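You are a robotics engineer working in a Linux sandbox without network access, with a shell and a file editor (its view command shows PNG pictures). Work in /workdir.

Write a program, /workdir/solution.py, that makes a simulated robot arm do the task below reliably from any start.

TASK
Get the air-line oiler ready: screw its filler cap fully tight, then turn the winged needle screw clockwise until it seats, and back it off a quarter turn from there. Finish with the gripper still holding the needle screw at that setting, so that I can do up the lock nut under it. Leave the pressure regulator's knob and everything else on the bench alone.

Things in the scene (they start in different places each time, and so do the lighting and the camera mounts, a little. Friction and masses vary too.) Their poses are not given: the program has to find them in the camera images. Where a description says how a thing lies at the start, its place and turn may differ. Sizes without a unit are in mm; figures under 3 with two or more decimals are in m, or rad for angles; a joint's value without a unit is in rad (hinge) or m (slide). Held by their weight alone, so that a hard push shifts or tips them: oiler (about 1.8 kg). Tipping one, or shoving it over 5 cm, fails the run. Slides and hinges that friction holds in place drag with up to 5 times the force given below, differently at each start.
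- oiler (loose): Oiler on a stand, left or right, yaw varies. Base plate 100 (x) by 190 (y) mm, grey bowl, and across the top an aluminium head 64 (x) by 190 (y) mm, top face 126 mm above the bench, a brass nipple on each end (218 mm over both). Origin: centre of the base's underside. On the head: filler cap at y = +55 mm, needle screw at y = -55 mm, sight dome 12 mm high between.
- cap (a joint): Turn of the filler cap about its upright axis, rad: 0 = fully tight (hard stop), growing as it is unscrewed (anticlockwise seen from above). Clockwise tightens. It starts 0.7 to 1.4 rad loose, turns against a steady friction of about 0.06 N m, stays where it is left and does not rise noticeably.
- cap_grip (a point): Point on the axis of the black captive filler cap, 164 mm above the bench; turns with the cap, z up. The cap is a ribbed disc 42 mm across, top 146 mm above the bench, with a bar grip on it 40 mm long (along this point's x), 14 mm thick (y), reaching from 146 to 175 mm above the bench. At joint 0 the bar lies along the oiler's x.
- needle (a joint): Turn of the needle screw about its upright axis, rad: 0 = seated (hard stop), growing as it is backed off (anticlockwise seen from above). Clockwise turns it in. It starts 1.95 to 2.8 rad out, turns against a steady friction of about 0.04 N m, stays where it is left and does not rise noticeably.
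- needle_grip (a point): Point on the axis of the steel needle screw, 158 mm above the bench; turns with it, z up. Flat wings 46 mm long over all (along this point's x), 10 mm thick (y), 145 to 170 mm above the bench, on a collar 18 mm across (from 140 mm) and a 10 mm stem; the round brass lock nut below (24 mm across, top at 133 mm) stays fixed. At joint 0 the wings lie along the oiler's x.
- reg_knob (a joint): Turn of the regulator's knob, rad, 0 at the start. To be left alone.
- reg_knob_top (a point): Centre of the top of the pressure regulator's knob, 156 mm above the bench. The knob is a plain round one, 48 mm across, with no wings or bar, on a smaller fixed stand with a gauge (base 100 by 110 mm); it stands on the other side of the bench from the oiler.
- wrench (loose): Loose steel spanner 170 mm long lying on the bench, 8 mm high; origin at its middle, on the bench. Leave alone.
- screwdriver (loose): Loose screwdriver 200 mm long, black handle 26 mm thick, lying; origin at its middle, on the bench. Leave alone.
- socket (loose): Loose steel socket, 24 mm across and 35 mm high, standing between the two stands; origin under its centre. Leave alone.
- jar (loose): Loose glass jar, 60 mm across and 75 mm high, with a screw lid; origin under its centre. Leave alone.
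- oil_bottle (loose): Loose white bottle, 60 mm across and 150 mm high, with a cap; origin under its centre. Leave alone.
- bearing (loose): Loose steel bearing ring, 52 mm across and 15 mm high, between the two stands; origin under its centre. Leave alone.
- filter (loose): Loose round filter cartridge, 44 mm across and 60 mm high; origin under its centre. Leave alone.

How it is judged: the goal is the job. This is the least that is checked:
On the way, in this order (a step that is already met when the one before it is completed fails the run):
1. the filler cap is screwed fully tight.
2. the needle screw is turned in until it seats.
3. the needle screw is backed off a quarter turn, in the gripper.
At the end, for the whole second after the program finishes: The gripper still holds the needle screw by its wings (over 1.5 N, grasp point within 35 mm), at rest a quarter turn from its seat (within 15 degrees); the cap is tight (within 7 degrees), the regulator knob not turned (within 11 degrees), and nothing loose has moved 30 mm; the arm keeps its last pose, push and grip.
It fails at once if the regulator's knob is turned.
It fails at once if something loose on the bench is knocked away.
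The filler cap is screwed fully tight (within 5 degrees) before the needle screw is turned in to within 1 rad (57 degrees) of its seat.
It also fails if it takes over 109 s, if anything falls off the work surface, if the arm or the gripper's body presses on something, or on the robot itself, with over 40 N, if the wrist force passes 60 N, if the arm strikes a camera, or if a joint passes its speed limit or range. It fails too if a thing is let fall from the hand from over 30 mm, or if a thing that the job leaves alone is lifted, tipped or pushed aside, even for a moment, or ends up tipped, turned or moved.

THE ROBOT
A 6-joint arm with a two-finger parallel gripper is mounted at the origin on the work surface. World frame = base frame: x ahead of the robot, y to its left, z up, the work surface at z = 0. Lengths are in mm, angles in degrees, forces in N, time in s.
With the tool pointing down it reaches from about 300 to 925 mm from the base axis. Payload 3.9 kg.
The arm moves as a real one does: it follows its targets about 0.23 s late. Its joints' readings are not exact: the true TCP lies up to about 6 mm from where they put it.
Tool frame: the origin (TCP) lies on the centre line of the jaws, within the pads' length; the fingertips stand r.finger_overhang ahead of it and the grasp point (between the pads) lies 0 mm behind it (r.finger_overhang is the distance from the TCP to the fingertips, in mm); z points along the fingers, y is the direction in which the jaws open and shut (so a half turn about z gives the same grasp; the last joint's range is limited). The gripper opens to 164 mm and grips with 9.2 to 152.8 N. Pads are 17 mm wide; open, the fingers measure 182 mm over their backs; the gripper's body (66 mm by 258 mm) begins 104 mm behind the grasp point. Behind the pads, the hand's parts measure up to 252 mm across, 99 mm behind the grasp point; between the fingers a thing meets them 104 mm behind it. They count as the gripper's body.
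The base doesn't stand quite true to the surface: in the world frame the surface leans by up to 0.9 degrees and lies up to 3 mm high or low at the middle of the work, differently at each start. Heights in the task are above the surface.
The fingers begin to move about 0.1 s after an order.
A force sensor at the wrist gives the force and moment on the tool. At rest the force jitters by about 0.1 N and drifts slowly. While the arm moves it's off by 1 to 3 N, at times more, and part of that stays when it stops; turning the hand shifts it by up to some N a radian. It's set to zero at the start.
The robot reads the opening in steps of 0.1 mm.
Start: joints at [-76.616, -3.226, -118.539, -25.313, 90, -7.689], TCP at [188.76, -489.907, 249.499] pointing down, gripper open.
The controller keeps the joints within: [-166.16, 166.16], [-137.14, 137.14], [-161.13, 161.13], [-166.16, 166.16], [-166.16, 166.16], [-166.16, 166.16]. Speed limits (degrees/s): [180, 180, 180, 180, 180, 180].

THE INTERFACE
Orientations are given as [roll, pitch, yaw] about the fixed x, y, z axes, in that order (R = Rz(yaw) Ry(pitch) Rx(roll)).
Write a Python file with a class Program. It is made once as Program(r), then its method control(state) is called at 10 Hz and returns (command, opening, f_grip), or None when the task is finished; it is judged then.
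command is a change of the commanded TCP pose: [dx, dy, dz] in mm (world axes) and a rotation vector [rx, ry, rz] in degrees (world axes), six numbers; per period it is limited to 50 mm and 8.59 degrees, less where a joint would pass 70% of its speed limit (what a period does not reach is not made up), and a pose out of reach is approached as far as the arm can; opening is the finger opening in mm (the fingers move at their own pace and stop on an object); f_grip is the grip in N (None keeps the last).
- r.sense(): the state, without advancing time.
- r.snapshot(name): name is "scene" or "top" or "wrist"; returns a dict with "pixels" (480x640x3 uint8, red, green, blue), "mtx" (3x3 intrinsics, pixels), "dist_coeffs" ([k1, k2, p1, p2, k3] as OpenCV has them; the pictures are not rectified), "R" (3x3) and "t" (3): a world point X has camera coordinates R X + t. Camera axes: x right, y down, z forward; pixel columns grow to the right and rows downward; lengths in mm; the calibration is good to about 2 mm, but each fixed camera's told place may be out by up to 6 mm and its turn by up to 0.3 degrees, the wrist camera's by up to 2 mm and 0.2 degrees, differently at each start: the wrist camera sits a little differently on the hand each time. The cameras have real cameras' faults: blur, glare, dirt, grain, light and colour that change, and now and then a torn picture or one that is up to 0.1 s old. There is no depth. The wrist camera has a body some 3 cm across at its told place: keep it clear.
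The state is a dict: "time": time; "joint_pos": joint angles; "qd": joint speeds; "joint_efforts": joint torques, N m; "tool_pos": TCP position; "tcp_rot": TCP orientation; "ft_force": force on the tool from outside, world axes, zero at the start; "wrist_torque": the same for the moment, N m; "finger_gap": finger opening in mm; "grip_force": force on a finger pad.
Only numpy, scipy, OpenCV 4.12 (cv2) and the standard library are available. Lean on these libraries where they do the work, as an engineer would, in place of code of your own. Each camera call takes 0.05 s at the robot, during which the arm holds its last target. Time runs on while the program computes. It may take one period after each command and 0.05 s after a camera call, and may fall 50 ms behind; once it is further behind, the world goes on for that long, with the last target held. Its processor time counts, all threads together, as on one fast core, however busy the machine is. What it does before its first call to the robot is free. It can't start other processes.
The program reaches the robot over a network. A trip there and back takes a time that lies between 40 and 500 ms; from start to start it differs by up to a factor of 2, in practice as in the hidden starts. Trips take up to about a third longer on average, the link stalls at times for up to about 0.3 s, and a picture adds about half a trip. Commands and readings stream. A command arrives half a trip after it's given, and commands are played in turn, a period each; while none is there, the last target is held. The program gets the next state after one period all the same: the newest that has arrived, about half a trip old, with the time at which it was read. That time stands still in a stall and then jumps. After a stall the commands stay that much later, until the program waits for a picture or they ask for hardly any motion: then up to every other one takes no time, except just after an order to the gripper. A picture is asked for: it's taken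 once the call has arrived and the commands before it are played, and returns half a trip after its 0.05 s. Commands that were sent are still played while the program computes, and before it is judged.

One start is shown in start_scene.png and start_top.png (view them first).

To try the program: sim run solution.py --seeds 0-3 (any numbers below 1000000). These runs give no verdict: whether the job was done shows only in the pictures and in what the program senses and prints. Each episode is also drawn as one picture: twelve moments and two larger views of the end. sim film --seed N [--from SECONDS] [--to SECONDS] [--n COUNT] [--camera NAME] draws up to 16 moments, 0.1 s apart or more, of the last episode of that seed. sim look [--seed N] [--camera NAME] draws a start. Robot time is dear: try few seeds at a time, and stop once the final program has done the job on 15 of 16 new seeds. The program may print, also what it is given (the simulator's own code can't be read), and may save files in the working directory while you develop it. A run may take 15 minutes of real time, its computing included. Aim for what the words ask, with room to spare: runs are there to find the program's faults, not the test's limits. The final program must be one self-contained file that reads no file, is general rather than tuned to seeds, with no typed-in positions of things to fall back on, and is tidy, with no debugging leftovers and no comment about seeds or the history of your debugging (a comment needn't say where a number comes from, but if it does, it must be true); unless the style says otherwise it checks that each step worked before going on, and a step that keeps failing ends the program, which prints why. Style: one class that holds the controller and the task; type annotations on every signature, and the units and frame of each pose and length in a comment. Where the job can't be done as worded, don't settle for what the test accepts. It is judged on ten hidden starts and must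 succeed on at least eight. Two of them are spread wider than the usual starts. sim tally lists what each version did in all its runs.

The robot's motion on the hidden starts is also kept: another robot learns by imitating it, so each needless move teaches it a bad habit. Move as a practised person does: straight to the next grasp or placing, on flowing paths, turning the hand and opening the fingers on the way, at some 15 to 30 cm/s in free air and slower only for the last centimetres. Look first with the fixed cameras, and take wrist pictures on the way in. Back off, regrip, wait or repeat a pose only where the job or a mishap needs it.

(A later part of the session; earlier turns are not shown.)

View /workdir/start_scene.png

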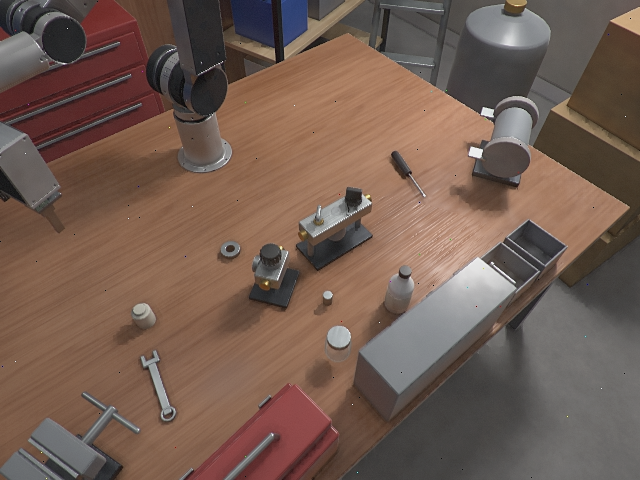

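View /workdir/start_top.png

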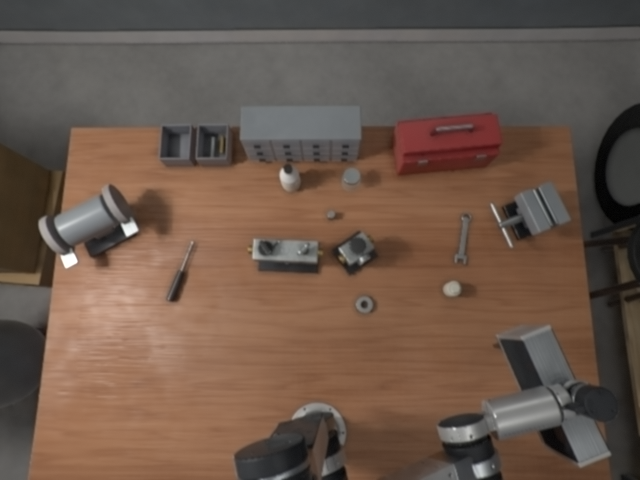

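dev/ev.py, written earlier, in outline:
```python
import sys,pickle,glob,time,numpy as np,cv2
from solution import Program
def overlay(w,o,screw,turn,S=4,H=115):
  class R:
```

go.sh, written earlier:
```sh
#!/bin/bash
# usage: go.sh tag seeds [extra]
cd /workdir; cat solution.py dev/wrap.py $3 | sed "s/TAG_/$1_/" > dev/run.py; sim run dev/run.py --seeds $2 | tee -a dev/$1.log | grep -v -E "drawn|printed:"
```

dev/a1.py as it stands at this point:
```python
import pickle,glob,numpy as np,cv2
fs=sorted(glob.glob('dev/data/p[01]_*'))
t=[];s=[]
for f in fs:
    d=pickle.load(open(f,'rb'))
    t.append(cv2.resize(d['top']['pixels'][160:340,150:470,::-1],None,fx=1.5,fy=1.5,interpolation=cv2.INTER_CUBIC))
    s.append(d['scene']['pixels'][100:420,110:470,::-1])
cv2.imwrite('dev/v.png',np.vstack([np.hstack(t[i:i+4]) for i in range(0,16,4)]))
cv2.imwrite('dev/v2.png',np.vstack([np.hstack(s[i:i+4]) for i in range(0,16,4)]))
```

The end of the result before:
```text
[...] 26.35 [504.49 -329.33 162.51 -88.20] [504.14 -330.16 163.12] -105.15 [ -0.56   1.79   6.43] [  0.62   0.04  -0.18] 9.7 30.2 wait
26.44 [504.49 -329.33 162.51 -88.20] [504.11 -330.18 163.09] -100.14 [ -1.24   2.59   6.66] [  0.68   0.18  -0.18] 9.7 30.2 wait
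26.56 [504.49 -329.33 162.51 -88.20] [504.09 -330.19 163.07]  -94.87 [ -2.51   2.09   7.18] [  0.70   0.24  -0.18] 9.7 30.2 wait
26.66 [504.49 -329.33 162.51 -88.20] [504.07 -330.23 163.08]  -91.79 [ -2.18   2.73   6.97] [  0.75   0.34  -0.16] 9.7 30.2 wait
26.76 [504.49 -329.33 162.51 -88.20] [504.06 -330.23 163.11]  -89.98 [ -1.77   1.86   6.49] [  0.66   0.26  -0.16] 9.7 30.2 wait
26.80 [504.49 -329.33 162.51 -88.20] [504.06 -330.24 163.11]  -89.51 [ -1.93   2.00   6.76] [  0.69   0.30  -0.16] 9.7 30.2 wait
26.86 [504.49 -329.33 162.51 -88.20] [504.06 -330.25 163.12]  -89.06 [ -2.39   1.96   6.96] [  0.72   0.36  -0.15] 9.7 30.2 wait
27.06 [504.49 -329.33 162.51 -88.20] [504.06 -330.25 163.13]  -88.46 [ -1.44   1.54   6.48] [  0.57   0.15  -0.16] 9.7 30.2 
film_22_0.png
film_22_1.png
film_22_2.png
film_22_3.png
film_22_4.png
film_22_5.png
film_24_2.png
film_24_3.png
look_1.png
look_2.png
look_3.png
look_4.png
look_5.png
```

```bash
cd /workdir; cat > dev/cal.py <<'E'
def _task(self):
    self.hand = np.r_[self.state["tool_pos"], self.state["tcp_rot"][2]]
    oiler=self.find_oiler()
    goal,_=self.grip_pose(self.CAP,oiler,60,self.hand[3])
    yield from self.move(self.round_base(self.overview_pose(oiler,goal)),[self.FREE_SPEED]*12)
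    oiler,_=yield from self.inspect(self.CAP,oiler,True)
    p=self.place(oiler,np.array([0,-55,163.])); q1=np.degrees(np.arctan2(p[1],p[0]))
    ys=[y for y in oiler[3]+136-90*np.arange(-1,5) if abs(y-q1)<160][:3]
    if abs(ys[0]-self.hand[3])>abs(ys[-1]-self.hand[3]): ys=ys[::-1]
    for y in ys:
        yield from self.move([np.r_[p[:2]-20*self.heading(y),210,y]],[250])
        yield from self.wait(3); self.r.snapshot('wrist')
        yield from self.wait(1); self.r.snapshot('wrist')
Program.task=_task
E
dev/go.sh c 6-11 dev/cal.py
cat > dev/a6.py <<'E'
import sys; sys.path.insert(0,'dev')
from ev import *
import copy
from scipy.spatial.transform import Rotation as Ro
out=[]
for f in sorted(glob.glob('dev/data/c_*')):
    d=pickle.load(open(f,'rb')); W=[s for s in d['shots'] if s['name']=='wrist']
    g=d['fits'][0][0][0]; o0,q=P.fit_oiler(W[0],g,5.); print(f,o0,q,P.finger_shift(W[0]),P.place(o0,np.array([0,-55,163.])))
    out.append(overlay(W[0],o0,P.CAP,P.grip_turn(W[0],o0,P.CAP)[0],3,105))
    A=[];b=[]
    for i,w in enumerate(W[1:]):
        s=w['state']; Rt=Ro.from_euler('xyz',s['tcp_rot'],degrees=True).as_matrix(); C=Rt.T@(-w['R'].T@w['t']-s['tool_pos'])
        fs=P.finger_shift(w); o,q=P.fit_oiler(w,o0,1.); p=P.place(o,np.array([0,-55,163.])); print('   ',fs,o,p,C,round(s['tcp_rot'][2]-o[3])%360,P.grip_turn(w,o,P.NEEDLE))
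        if i%2: A.append(np.c_[np.eye(2),Rt[:2,:2]]); b.append(p[:2])
    x,res,*_=np.linalg.lstsq(np.vstack(A),np.concatenate(b)); print('   true',x[:2],'tool bias',x[2:],np.sqrt(res))
cv2.imwrite('dev/v.png',np.vstack([np.hstack(out[i:i+3]) for i in (0,3)]))
E
python3 dev/a6.py
```

View /workdir/dev/v.png

```text
seed 6: ran (15.22 s, 0.97 s of it while the program computed)
  peaks (forces smoothed over 0.04 s; joint_speed as a share of its limit): {'wrist_N': 1.54, 'joint_speed': 0.46}
    fit [4.3429e+02 2.2883e+02 1.3327e+02 1.5500e+01 3.2000e-01 7.0000e-02] [0.81]
    turn [44.   7.9]
    /workdir/dev/data/c_194830.pkl
seed 7: ran (14.17 s, 0.78 s of it while the program computed)
  peaks (forces smoothed over 0.04 s; joint_speed as a share of its limit): {'wrist_N': 1.55, 'joint_speed': 0.45}
    fit [ 6.2051e+02 -1.8939e+02  1.2879e+02 -1.4330e+01  5.8000e-01 -4.6000e-01] [0.87]
    turn [58.  19.6]
    /workdir/dev/data/c_193346.pkl
seed 8: ran (15.67 s, 1.03 s of it while the program computed)
  peaks (forces smoothed over 0.04 s; joint_speed as a share of its limit): {'wrist_N': 2.01, 'joint_speed': 0.45}
    fit [ 5.3386e+02  2.4984e+02  1.2901e+02  3.1280e+01  6.0000e-02 -1.1000e-01] [0.86]
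    turn [58.   5.2]
    /workdir/dev/data/c_195178.pkl
seed 9: ran (15.07 s, 0.97 s of it while the program computed)
  peaks (forces smoothed over 0.04 s; joint_speed as a share of its limit): {'wrist_N': 1.52, 'joint_speed': 0.45}
    fit [ 6.4037e+02 -1.0848e+02  1.3356e+02  3.8310e+01 -5.0000e-02  3.0000e-01] [0.8]
    turn [-16.    2.6]
    /workdir/dev/data/c_192156.pkl
seed 10: ran (14.72 s, 0.31 s of it while the program computed)
  peaks (forces smoothed over 0.04 s; joint_speed as a share of its limit): {'wrist_N': 1.58, 'joint_speed': 0.45}
    fit [ 5.8160e+02  1.9055e+02  1.2869e+02 -2.7050e+01  4.1000e-01  2.1000e-01] [0.82]
    turn [78.   5.4]
    /workdir/dev/data/c_195714.pkl
seed 11: ran (15.69 s, 0.21 s of it while the program computed)
  peaks (forces smoothed over 0.04 s; joint_speed as a share of its limit): {'wrist_N': 2.45, 'joint_speed': 0.46}
    fit [ 5.5957e+02  1.5870e+02  1.2531e+02 -5.8980e+01  1.0000e-01 -1.0500e+00] [0.83]
    turn [64.   4.1]
    /workdir/dev/data/c_193580.pkl
6 run
dev/data/c_192156.pkl [ 640.37 -108.48  133.56   38.31   -0.05    0.3 ] 0.7999248265093842 [ 1.2 -0.8] [ 674.66 -151.6   170.42]
    [ 1.5 -0.6] [ 641.51 -110.71  133.56   38.39   -0.07    0.4 ] [ 675.92 -153.77  170.36] [  75.4   -22.87 -223.79] 226 (136.0, 3.8204121589660645)
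    [ 1.4 -0.6] [ 641.62 -110.67  133.55   38.3    -0.04    0.5 ] [ 676.03 -153.81  170.28] [  75.67  -23.06 -223.72] 226 (136.0, 4.760441780090332)
    [ 1.4 -0.8] [ 639.74 -108.68  133.46   38.07   -0.36    0.42] [ 673.92 -151.75  170.48] [  75.85  -22.93 -223.61] 316 (132.0, 4.003252983093262)
    [ 1.4 -0.8] [ 639.79 -108.67  133.45   38.09   -0.42    0.42] [ 673.99 -151.69  170.52] [  75.7   -23.07 -223.7 ] 316 (132.0, 4.378077507019043)
    [ 1.3 -1. ] [ 638.03 -110.91  134.04   38.27   -0.2     0.22] [ 672.24 -153.96  171.06] [  75.76  -23.04 -223.77] 46 (132.0, 9.31087589263916)
    [ 1.3 -1. ] [ 638.   -110.9   133.75   38.35   -0.19    0.22] [ 672.26 -153.91  170.77] [  75.7   -23.05 -223.75] 46 (132.0, 9.287522315979004)
   true [ 674.12 -153.79] tool bias [-0.27 -1.94] [0.22]
dev/data/c_193346.pkl [ 620.51 -189.39  128.79  -14.33    0.58   -0.46] 0.87237689863233 [-0.8 -0.8] [ 606.61 -243.05  165.15]
    [-0.7 -0. ] [ 620.19 -189.58  128.77  -12.77    0.52   -0.52] [ 607.7  -243.55  165.17] [  75.47  -23.33 -223.71] 314 (118.0, 4.117484092712402)
    [-0.7 -0. ] [ 620.88 -189.45  128.79  -13.15    0.5    -0.55] [ 608.01 -243.33  165.2 ] [  75.67  -23.09 -223.72] 315 (122.0, 4.008074760437012)
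    [-0.7 -1. ] [ 620.03 -191.47  128.87  -14.55    0.95   -0.73] [ 605.76 -245.31  164.8 ] [  75.73  -22.9  -223.76] 46 (128.0, 8.503616333007812)
    [-0.7 -1. ] [ 620.   -191.5   128.71  -14.63    0.95   -0.76] [ 605.63 -245.32  164.64] [  75.7   -23.06 -223.75] 46 (128.0, 8.098865509033203)
    [-0.5 -0.8] [ 621.86 -193.55  129.11  -14.04    0.87   -0.66] [ 608.1  -247.47  165.14] [  75.71  -22.97 -223.75] 136 (126.0, 4.878760814666748)
    [-0.5 -0.8] [ 621.92 -193.63  129.2   -14.09    0.89   -0.68] [ 608.1  -247.54  165.2 ] [  75.7   -23.06 -223.73] 136 (126.0, 5.200408458709717)
   true [ 607.98 -245.4 ] tool bias [-1.86 -1.15] [0.25]
dev/data/c_193580.pkl [559.57 158.7  125.31 -58.98   0.1   -1.05] 0.8345257900826942 [1. 1.] [511.76 130.3  161.39]
    [1.1 1.2] [559.04 157.64 128.92 -59.36   0.3   -1.05] [511.06 129.42 164.9 ] [  75.94  -23.29 -223.74] 46 (132.0, 8.561619758605957)
    [1.1 1.2] [558.84 157.7  128.3  -59.34   0.28  -1.26] [510.73 129.47 164.11] [  75.69  -23.06 -223.72] 46 (132.0, 8.499814987182617)
    [1.3 1. ] [558.94 155.29 125.65 -59.24   0.13  -1.12] [510.96 127.08 161.66] [  75.69  -23.06 -223.66] 136 (126.0, 6.185083389282227)
    [1.3 1. ] [558.98 155.24 125.63 -59.23   0.11  -1.08] [511.03 127.04 161.67] [  75.67  -23.06 -223.69] 136 (124.0, 5.880391597747803)
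    [1.2 1.2] [560.68 153.81 125.28 -59.63   0.72  -1.13] [512.51 125.54 160.99] [  75.66  -23.09 -223.76] 227 (126.0, 8.052396774291992)
    [1.2 1.2] [560.52 153.81 125.27 -59.52   0.71  -1.18] [512.37 125.46 160.93] [  75.68  -23.07 -223.71] 227 (126.0, 7.324868679046631)
   true [511.92 127.56] tool bias [-1.07 -1.43] [1.08]
dev/data/c_194830.pkl [434.29 228.83 133.27  15.5    0.32   0.07] 0.80503266195164 [ 1. -0.] [449.03 175.63 169.96]
    [0.7 1. ] [436.31 229.38 133.22  14.86   0.41   0.14] [450.51 175.95 169.8 ] [  75.48  -23.39 -223.87] 317 (114.0, 9.200946807861328)
    [0.7 1. ] [436.23 229.13 133.24  14.95   0.42   0.09] [450.48 175.72 169.83] [  75.67  -23.09 -223.74] 317 (112.0, 12.016012191772461)
    [ 0.7 -0. ] [435.06 226.97 133.19  15.37   0.39   0.36] [449.87 173.69 169.74] [  75.8   -22.89 -223.66] 46 (114.0, 8.076399803161621)
    [ 0.7 -0. ] [434.57 226.99 133.49  15.15   0.38   0.23] [449.1  173.65 170.07] [  75.71  -23.06 -223.71] 46 (116.0, 7.916138648986816)
    [ 1. -0.] [436.93 225.99 133.57  14.86   0.41  -0.72] [450.56 172.57 170.36] [  75.76  -23.1  -223.63] 137 (116.0, 11.54493236541748)
    [ 1. -1.] [437.58 225.46 133.66  14.9    0.45  -0.73] [451.25 172.02 170.42] [  75.72  -23.08 -223.69] 137 (116.0, 10.504011154174805)
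   true [450.88 173.91] tool bias [-1.17 -1.44] [0.13]
dev/data/c_195178.pkl [533.86 249.84 129.01  31.28   0.06  -0.11] 0.8563474431822572 [-0.7 -0. ] [562.35 202.8  166.01]
    [-0.8  0.4] [534.77 250.78 128.99  30.64   0.2   -0.11] [562.72 203.32 165.88] [  75.56  -23.37 -223.89] 317 (126.0, 6.370979309082031)
    [-0.8  0.4] [534.81 250.67 129.01  30.71   0.21  -0.14] [562.81 203.26 165.9 ] [  75.68  -23.08 -223.74] 317 (126.0, 6.064427852630615)
    [-0.8  0.2] [534.4  247.85 129.19  30.82   0.35  -0.39] [562.33 200.39 166.09] [  75.7   -22.97 -223.58] 46 (126.0, 5.702077388763428)
    [-0.8  0.2] [534.11 247.96 129.29  30.91   0.25  -0.54] [562.02 200.61 166.35] [  75.66  -23.03 -223.69] 46 (126.0, 5.427056312561035)
    [-0.5 -0. ] [536.97 247.82 128.75  30.73   0.15  -0.32] [564.86 200.45 165.78] [  75.64  -23.11 -223.71] 137 (118.0, 5.501956462860107)
    [-0.5 -0. ] [537.06 247.63 128.93  30.76   0.27  -0.29] [565.   200.19 165.85] [  75.69  -23.04 -223.75] 137 (118.0, 5.809499740600586)
   true [563.82 201.72] tool bias [-1.43 -1.34] [0.25]
dev/data/c_195714.pkl [581.6  190.55 128.69 -27.05   0.41   0.21] 0.8236801637103781 [-2.1  1.2] [556.72 141.3  165.43]
    [-2.2  1. ] [583.52 190.61 128.64 -27.71   0.47   0.25] [558.1  141.61 165.35] [  75.49  -23.3  -223.68] 317 (156.0, 13.924901008605957)
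    [-2.2  1. ] [583.35 190.73 128.64 -27.65   0.46   0.23] [557.97 141.71 165.34] [  75.66  -23.08 -223.71] 317 (156.0, 14.645944595336914)
    [-2.1  0.2] [579.91 189.33 129.92 -27.39   0.5    0.08] [554.65 140.17 166.52] [  75.75  -22.94 -223.72] 46 (152.0, 16.370351791381836)
    [-2.   0.2] [579.92 189.38 130.41 -27.35   0.48   0.08] [554.7  140.22 167.04] [  75.69  -23.07 -223.73] 46 (152.0, 16.46230125427246)
    [-1.9 -0. ] [581.7  186.4  128.43 -27.41  -0.18  -0.9 ] [555.8  137.69 165.18] [  75.83  -22.97 -223.76] 136 (152.0, 12.604207038879395)
    [-1.9 -0. ] [581.88 186.68 128.53 -27.69  -0.56  -0.01] [556.32 138.34 166.  ] [  75.71  -23.07 -223.71] 137 (152.0, 10.7940034866333)
   true [556.95 139.87] tool bias [-1.55 -1.24] [0.7]
```

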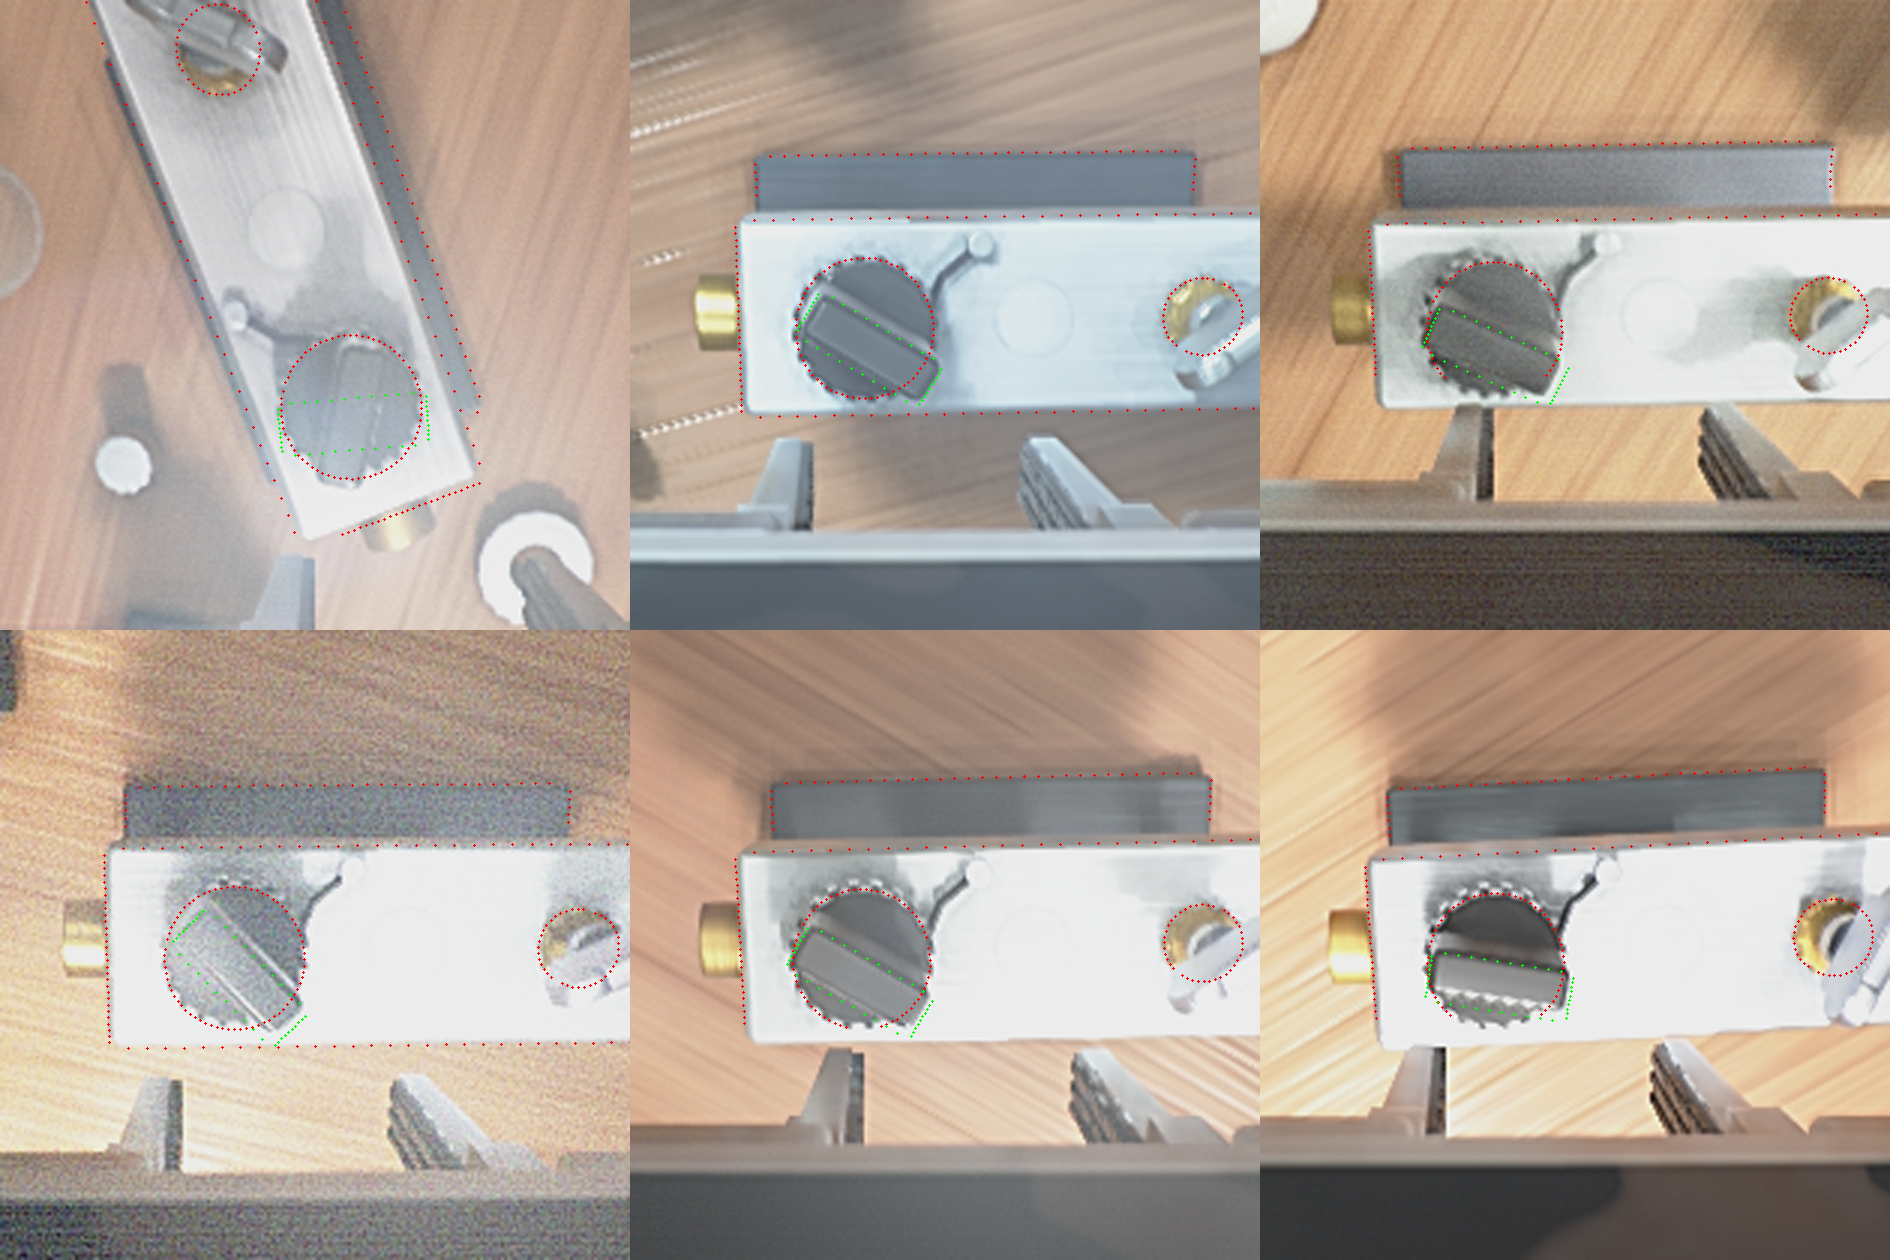

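```bash
cd /workdir; cat > dev/mkset.py <<'E'
import sys; sys.path.insert(0,'dev')
from ev import *
S=[]
for f in sorted(glob.glob('dev/data/*.pkl')):
    tag=f.split('/')[-1].split('_')[0]
    if tag in('p0','p1'): continue
    d=pickle.load(open(f,'rb'))
    if tag=='p2':
        x,y,phi=d['coarse']; g=np.array([x,y,126,phi,0,0.]); W=d['w']
    else:
        W=[s for s in d['shots'] if s['name']=='wrist']; g=d['fits'][0][0][0]
        if tag=='c': W=W[::2]
    o0=None
    for i,w in enumerate(W):
        o,q=P.fit_oiler(w,g if i==0 else o0,5. if i==0 else 1.); w.pop('gradient')
        if i==0:o0=o
        for sc in ((P.CAP,) if i==0 else (P.NEEDLE,)): S.append((f[-10:-4],tag,w,o,sc))
pickle.dump(S,open('dev/set.pk','wb')); print(len(S))
E
python3 dev/mkset.py
cat > dev/a7.py <<'E'
import sys; sys.path.insert(0,'dev')
from ev import *
S=pickle.load(open('dev/set.pk','rb'))
for name,fn in(('needle screw','dev/v.png'),('filler cap','dev/v2.png')):
  out=[]
  for k,tag,w,o,sc in S:
    if sc['name']!=name: continue
    turn,con=P.grip_turn(w,o,sc)[:2]
    c=P.project(w,P.place(o,np.array([0,sc['y'],155.]))); H=38;Z=4; u0,v0=int(c[0]-H),int(c[1]-H)
    im=cv2.resize(w['pixels'][v0:v0+2*H,u0:u0+2*H,::-1],None,fx=Z,fy=Z,interpolation=cv2.INTER_CUBIC)
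    b=P.rectangle(*sc['half'],sc['top']-3,7)[:,0]; a=np.radians(turn); b=b@np.array([[np.cos(a),np.sin(a),0],[-np.sin(a),np.cos(a),0],[0,0,1]])+[0,sc['y'],0]
    for p in P.project(w,P.place(o,b)): cv2.circle(im,tuple(((p-[u0,v0]+.5)*Z).astype(int)),1,(0,200,0),-1)
    cv2.putText(im,'%s %s %.0f %.1f'%(k,tag,turn,con),(3,14),0,.55,(0,0,255),2); out.append(im)
  out+=[out[0]*0]*(-len(out)%6)
  cv2.imwrite(fn,np.vstack([np.hstack(out[i:i+6]) for i in range(0,len(out),6)]))
E
python3 dev/a7.py
```

View /workdir/dev/v.png

```text
40
```

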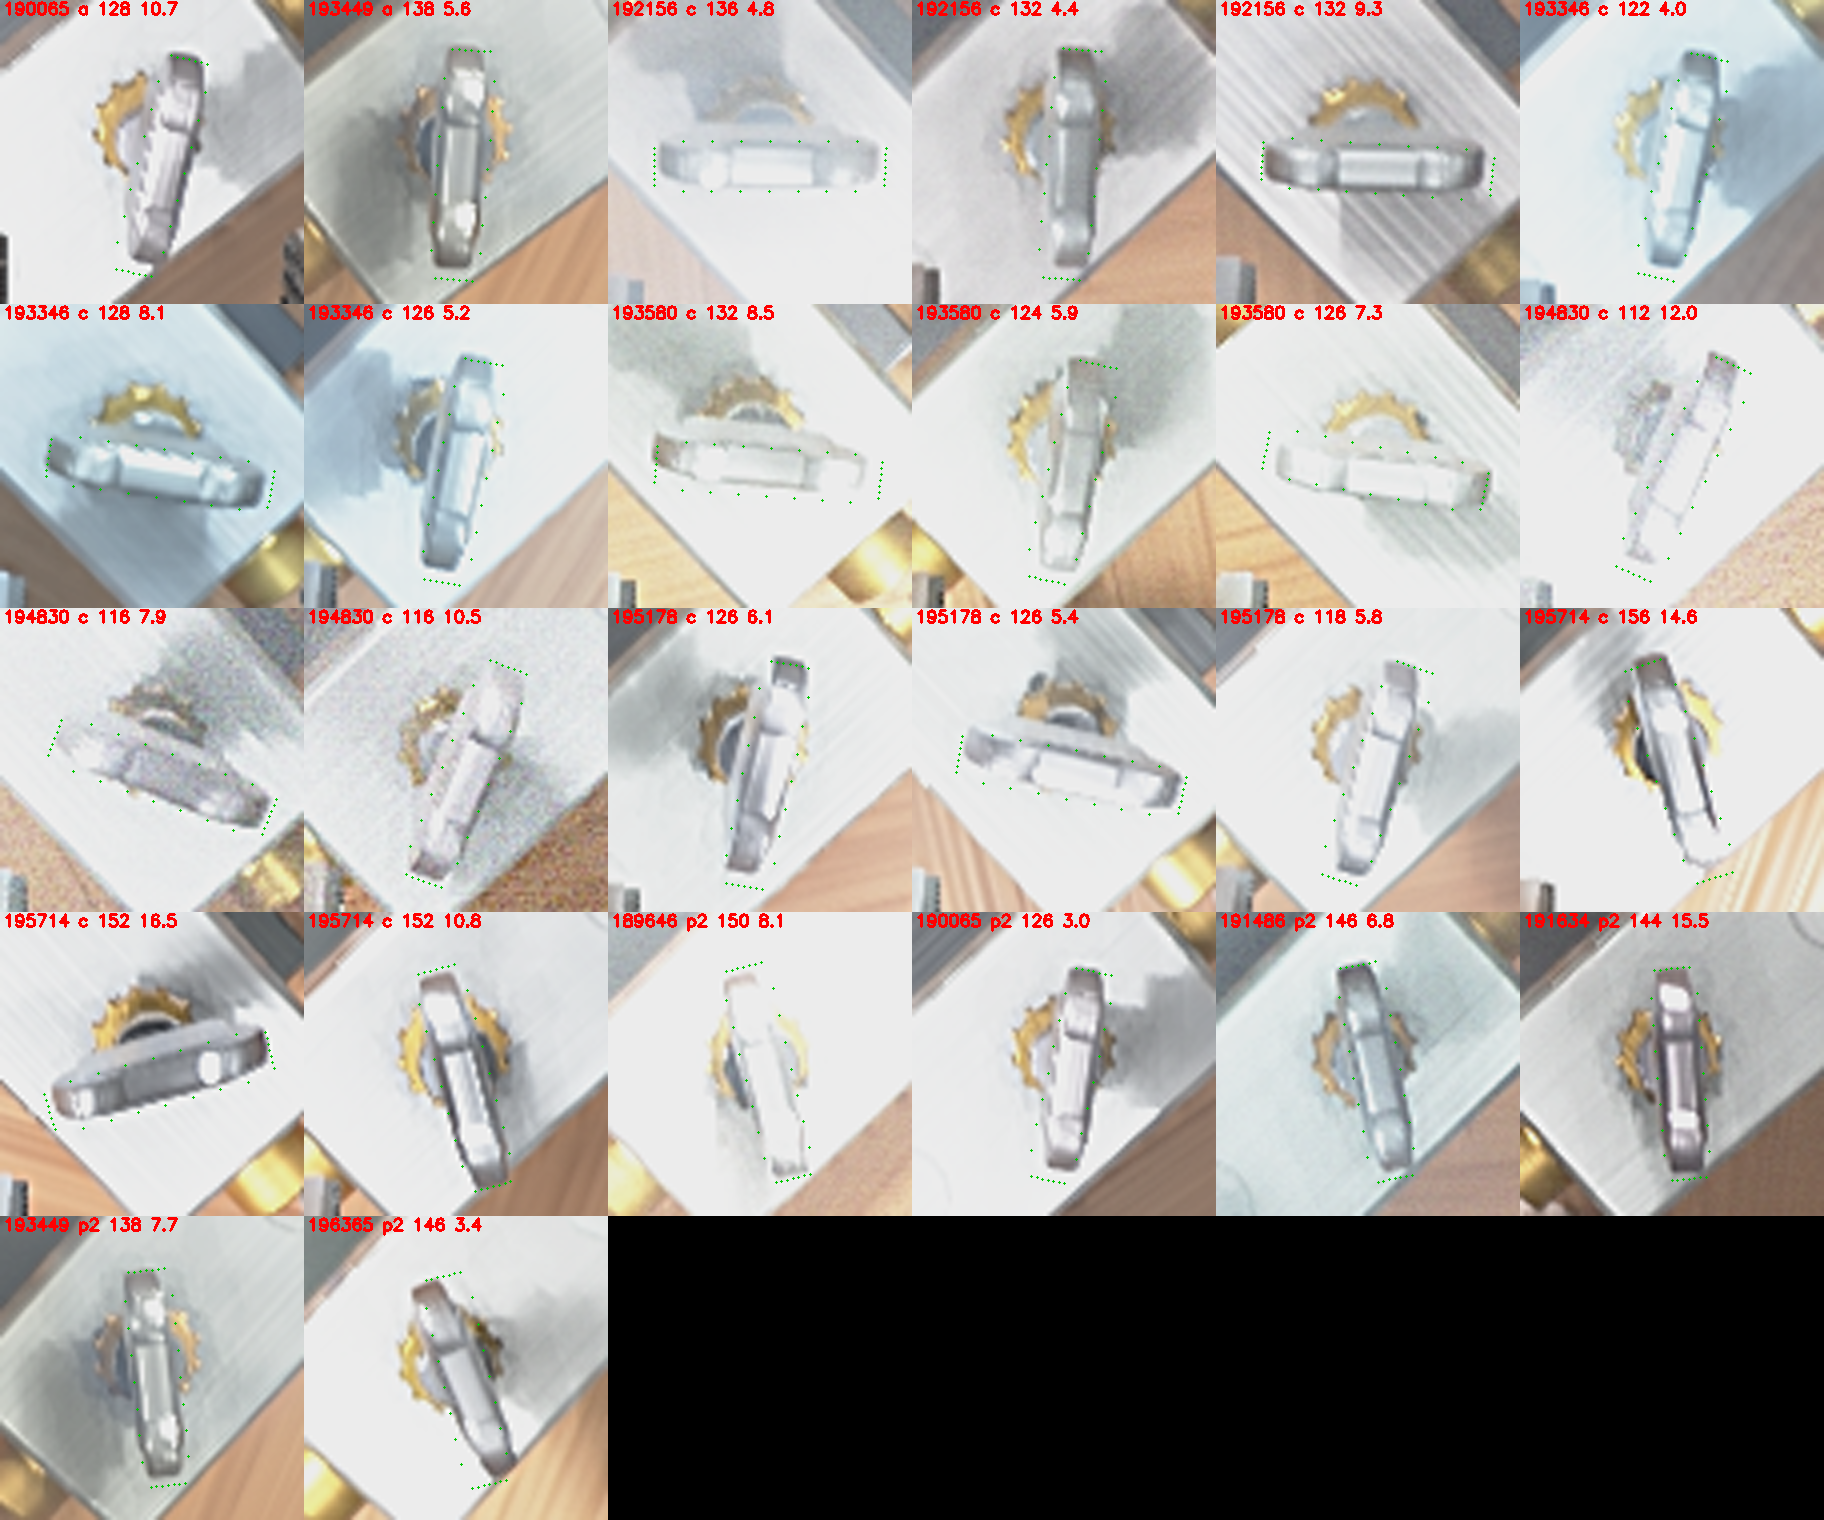

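```bash
cd /workdir; cat > dev/a8.py <<'E'
import sys; sys.path.insert(0,'dev')
from ev import *
from scipy.spatial.transform import Rotation as Ro
from scipy.ndimage import gaussian_filter1d
S=pickle.load(open('dev/set.pk','rb'))
def prof(sc,pts,n):
    pts=np.array(pts,float); half=np.r_[pts,(pts*[-1,1,1])[::-1]]; ring=np.r_[half,half*[-1,-1,1]]
    return np.concatenate([P.line(a,b,n) for a,b in zip(ring,np.roll(ring,-1,0))])
def est(w,o,sc,pts,g0,mode,reach=1.):
    E=prof(sc,pts,8); turns=np.mean(sc['loose'])+np.arange(-90,90,1.5)
    R=Ro.from_euler('z',turns[:,None],degrees=True).as_matrix()
    px=P.project(w,P.place(o,np.einsum('kij,nmj->knmi',R,E)+[0,sc['y'],0])).reshape(-1,2,2)
    g=P.slopes(w,px,P.square(reach,1.)).mean(-1); g=np.tanh(g/g0).reshape(len(turns),-1,8,g.shape[-1]).mean(2)
    s={'abs':np.abs(g),'sgn':g,'mix':np.maximum(g,-.5*g),'sq':g*g}[mode].mean(1).max(-1); s=gaussian_filter1d(s,1,mode='wrap')
    k=s.argmax(); far=abs((turns-turns[k]+90)%180-90)>15
    return turns[k],s[k]/s[far].max()
def lines(w,o,sc,g0,L):
    t=sc['half'][1]; ac=np.arange(-t-3,t+3.1,.75); top=sc['top']-3
    E=np.concatenate([P.line(np.array([-L,y,top]),np.array([L,y,top]),20) for y in ac]); turns=np.mean(sc['loose'])+np.arange(-90,90,1.5)
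    R=Ro.from_euler('z',turns[:,None],degrees=True).as_matrix()
    px=P.project(w,P.place(o,np.einsum('kij,nmj->knmi',R,E)+[0,sc['y'],0])).reshape(-1,2,2)
    g=np.concatenate([P.slopes(w,p,np.zeros((1,2))).mean(-1) for p in np.array_split(px,4)])
    s=(np.tanh(g/g0).reshape(len(turns),-1,20).mean(2)**2).mean(1); s=gaussian_filter1d(s,1,mode='wrap')
    k=s.argmax(); far=abs((turns-turns[k]+90)%180-90)>15
    return turns[k],s[k]/s[far].max()
for k,tag,w,o,sc in sorted(S,key=lambda x:(x[4]['name'],x[0])):
    if sc['name'][0]=='n':
        p=[(22,3.6,160),(15,4.7,166),(6,4.7,166)]
        r=[est(w,o,sc,p,4,'sgn'),est(w,o,sc,p,4,'abs'),est(w,o,sc,p,4,'mix'),est(w,o,sc,p,8,'sq'),lines(w,o,sc,3,23),lines(w,o,sc,8,16)]
    else:
        p=[(19,6.5,173),(6,6.5,173)]
        r=[est(w,o,sc,p,2,'sgn'),est(w,o,sc,p,2,'abs'),est(w,o,sc,p,2,'mix'),est(w,o,sc,p,3,'sq'),lines(w,o,sc,3,18),lines(w,o,sc,1.5,16)]
    print(k,tag.ljust(2),' | '.join('%5.1f %.2f'%x for x in r))
E
python3 dev/a8.py
```

View /workdir/dev/v2.png

```text
189646 p2 -30.0 1.08 |  76.5 1.24 |  79.5 1.06 |  76.5 1.62 |  78.0 2.27 |  78.0 2.25
190065 a   43.5 1.03 |  39.0 1.01 |  58.5 1.05 |  51.0 1.08 |  43.5 2.63 |  43.5 2.43
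190065 p2 -18.0 1.08 |  46.5 1.05 |  30.0 1.04 |  46.5 1.08 |  45.0 3.68 |  43.5 3.95
191486 p2  42.0 1.19 |  36.0 1.24 |  42.0 1.53 |  40.5 1.88 |  40.5 3.36 |  40.5 2.58
191634 p2  79.5 1.17 |  84.0 1.31 |  79.5 1.55 |  78.0 1.93 |  81.0 3.44 |  81.0 3.14
192156 c   57.0 1.85 |  52.5 1.01 |  60.0 1.07 |  61.5 1.14 |  58.5 1.03 | -30.0 1.08
193346 c   58.5 1.53 |  58.5 1.53 |  57.0 1.58 |  57.0 2.02 |  58.5 13.52 |  58.5 12.45
193449 a   75.0 1.18 |  73.5 1.23 |  75.0 1.49 |  73.5 1.34 |  66.0 1.36 |  66.0 1.43
193449 p2 -18.0 1.12 |  64.5 1.50 |  58.5 1.34 |  64.5 1.72 |  66.0 3.03 |  66.0 2.47
193580 c   78.0 1.10 |  64.5 1.36 |  64.5 1.28 |  67.5 1.54 |  64.5 1.44 |  64.5 1.45
194830 c   43.5 1.52 |  54.0 1.17 |  43.5 1.53 |  54.0 1.25 |  43.5 2.28 |  43.5 2.05
195178 c   57.0 1.68 |  61.5 1.49 |  58.5 1.35 |  60.0 1.85 |  58.5 4.01 |  58.5 4.22
195714 c  -12.0 1.06 |  81.0 1.07 |  90.0 1.12 |  84.0 1.12 |  78.0 2.04 |  78.0 1.97
196365 p2  63.0 1.79 |  61.5 1.67 |  61.5 1.66 |  61.5 2.33 |  61.5 5.68 |  61.5 5.08
189646 p2  62.5 1.12 | 152.5 1.66 | 152.5 1.74 | 152.5 2.47 | 151.0 3.11 | 152.5 2.90
190065 a  128.5 2.05 | 136.0 1.14 | 127.0 1.28 | 133.0 1.55 | 127.0 2.71 | 128.5 3.76
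190065 p2 128.5 1.24 | 133.0 1.54 | 133.0 1.74 | 133.0 2.29 | 125.5 1.39 | 128.5 2.95
191486 p2 148.0 2.13 | 151.0 1.28 | 148.0 1.43 | 148.0 1.99 | 146.5 3.01 | 148.0 2.55
191634 p2 143.5 2.26 | 143.5 1.25 | 143.5 1.41 | 143.5 1.75 | 143.5 5.33 | 143.5 8.11
192156 c  136.0 4.64 | 137.5 1.82 | 136.0 2.76 | 136.0 2.87 | 134.5 1.89 | 134.5 1.92
192156 c  133.0 1.33 | 130.0 1.44 | 134.5 1.41 | 134.5 1.94 | 131.5 2.17 | 131.5 2.65
192156 c  133.0 1.52 | 136.0 1.56 | 136.0 1.85 | 134.5 2.58 | 133.0 2.16 | 134.5 6.77
193346 c  122.5 2.65 | 127.0 1.43 | 125.5 1.63 | 125.5 2.22 | 122.5 1.26 | 122.5 2.79
193346 c   74.5 1.07 | 128.5 1.27 | 128.5 1.48 | 128.5 1.67 | 127.0 2.66 | 127.0 2.90
193346 c  127.0 3.48 | 127.0 1.38 | 127.0 2.07 | 127.0 2.32 | 127.0 1.85 | 125.5 2.09
193449 a  139.0 1.62 | 136.0 1.47 | 136.0 1.85 | 136.0 2.16 | 137.5 1.55 | 139.0 2.67
193449 p2 137.5 1.36 | 137.5 1.36 | 139.0 1.58 | 139.0 1.70 | 137.5 1.37 | 139.0 3.23
193580 c  131.5 2.86 | 131.5 1.93 | 131.5 2.38 | 131.5 2.86 | 131.5 4.01 | 131.5 3.99
193580 c  127.0 2.28 | 127.0 1.32 | 127.0 1.58 | 128.5 1.84 | 124.0 2.23 | 125.5 3.53
193580 c   79.0 1.46 | 131.5 1.65 | 131.5 1.61 | 131.5 2.69 | 128.5 2.28 | 127.0 5.18
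194830 c  113.5 6.17 | 113.5 1.65 | 113.5 2.11 | 113.5 2.09 | 113.5 2.92 | 112.0 4.21
194830 c  115.0 2.92 | 115.0 1.99 | 115.0 2.65 | 115.0 2.96 | 115.0 3.94 | 115.0 3.42
194830 c  113.5 1.88 | 116.5 1.40 | 116.5 1.31 | 119.5 2.01 | 115.0 3.41 | 113.5 5.32
195178 c  124.0 3.06 | 125.5 1.42 | 124.0 1.75 | 125.5 2.02 | 124.0 1.49 | 124.0 2.30
195178 c  124.0 3.02 | 125.5 1.88 | 125.5 2.43 | 124.0 2.41 | 127.0 2.25 | 124.0 3.73
195178 c  119.5 2.33 | 124.0 1.51 | 122.5 1.89 | 122.5 2.44 | 118.0 1.45 | 119.5 5.00
195714 c  151.0 1.42 | 158.5 1.32 | 151.0 1.27 | 157.0 1.74 | 155.5 2.74 | 151.0 2.40
195714 c  152.5 3.36 | 152.5 1.56 | 152.5 2.13 | 152.5 2.34 | 151.0 5.05 | 151.0 3.31
195714 c  154.0 2.17 | 152.5 1.30 | 154.0 1.37 | 151.0 1.81 | 152.5 3.28 | 151.0 4.31
196365 p2 155.5 2.15 | 157.0 1.10 | 155.5 1.48 | 155.5 1.61 | 146.5 1.30 | 154.0 1.86
```

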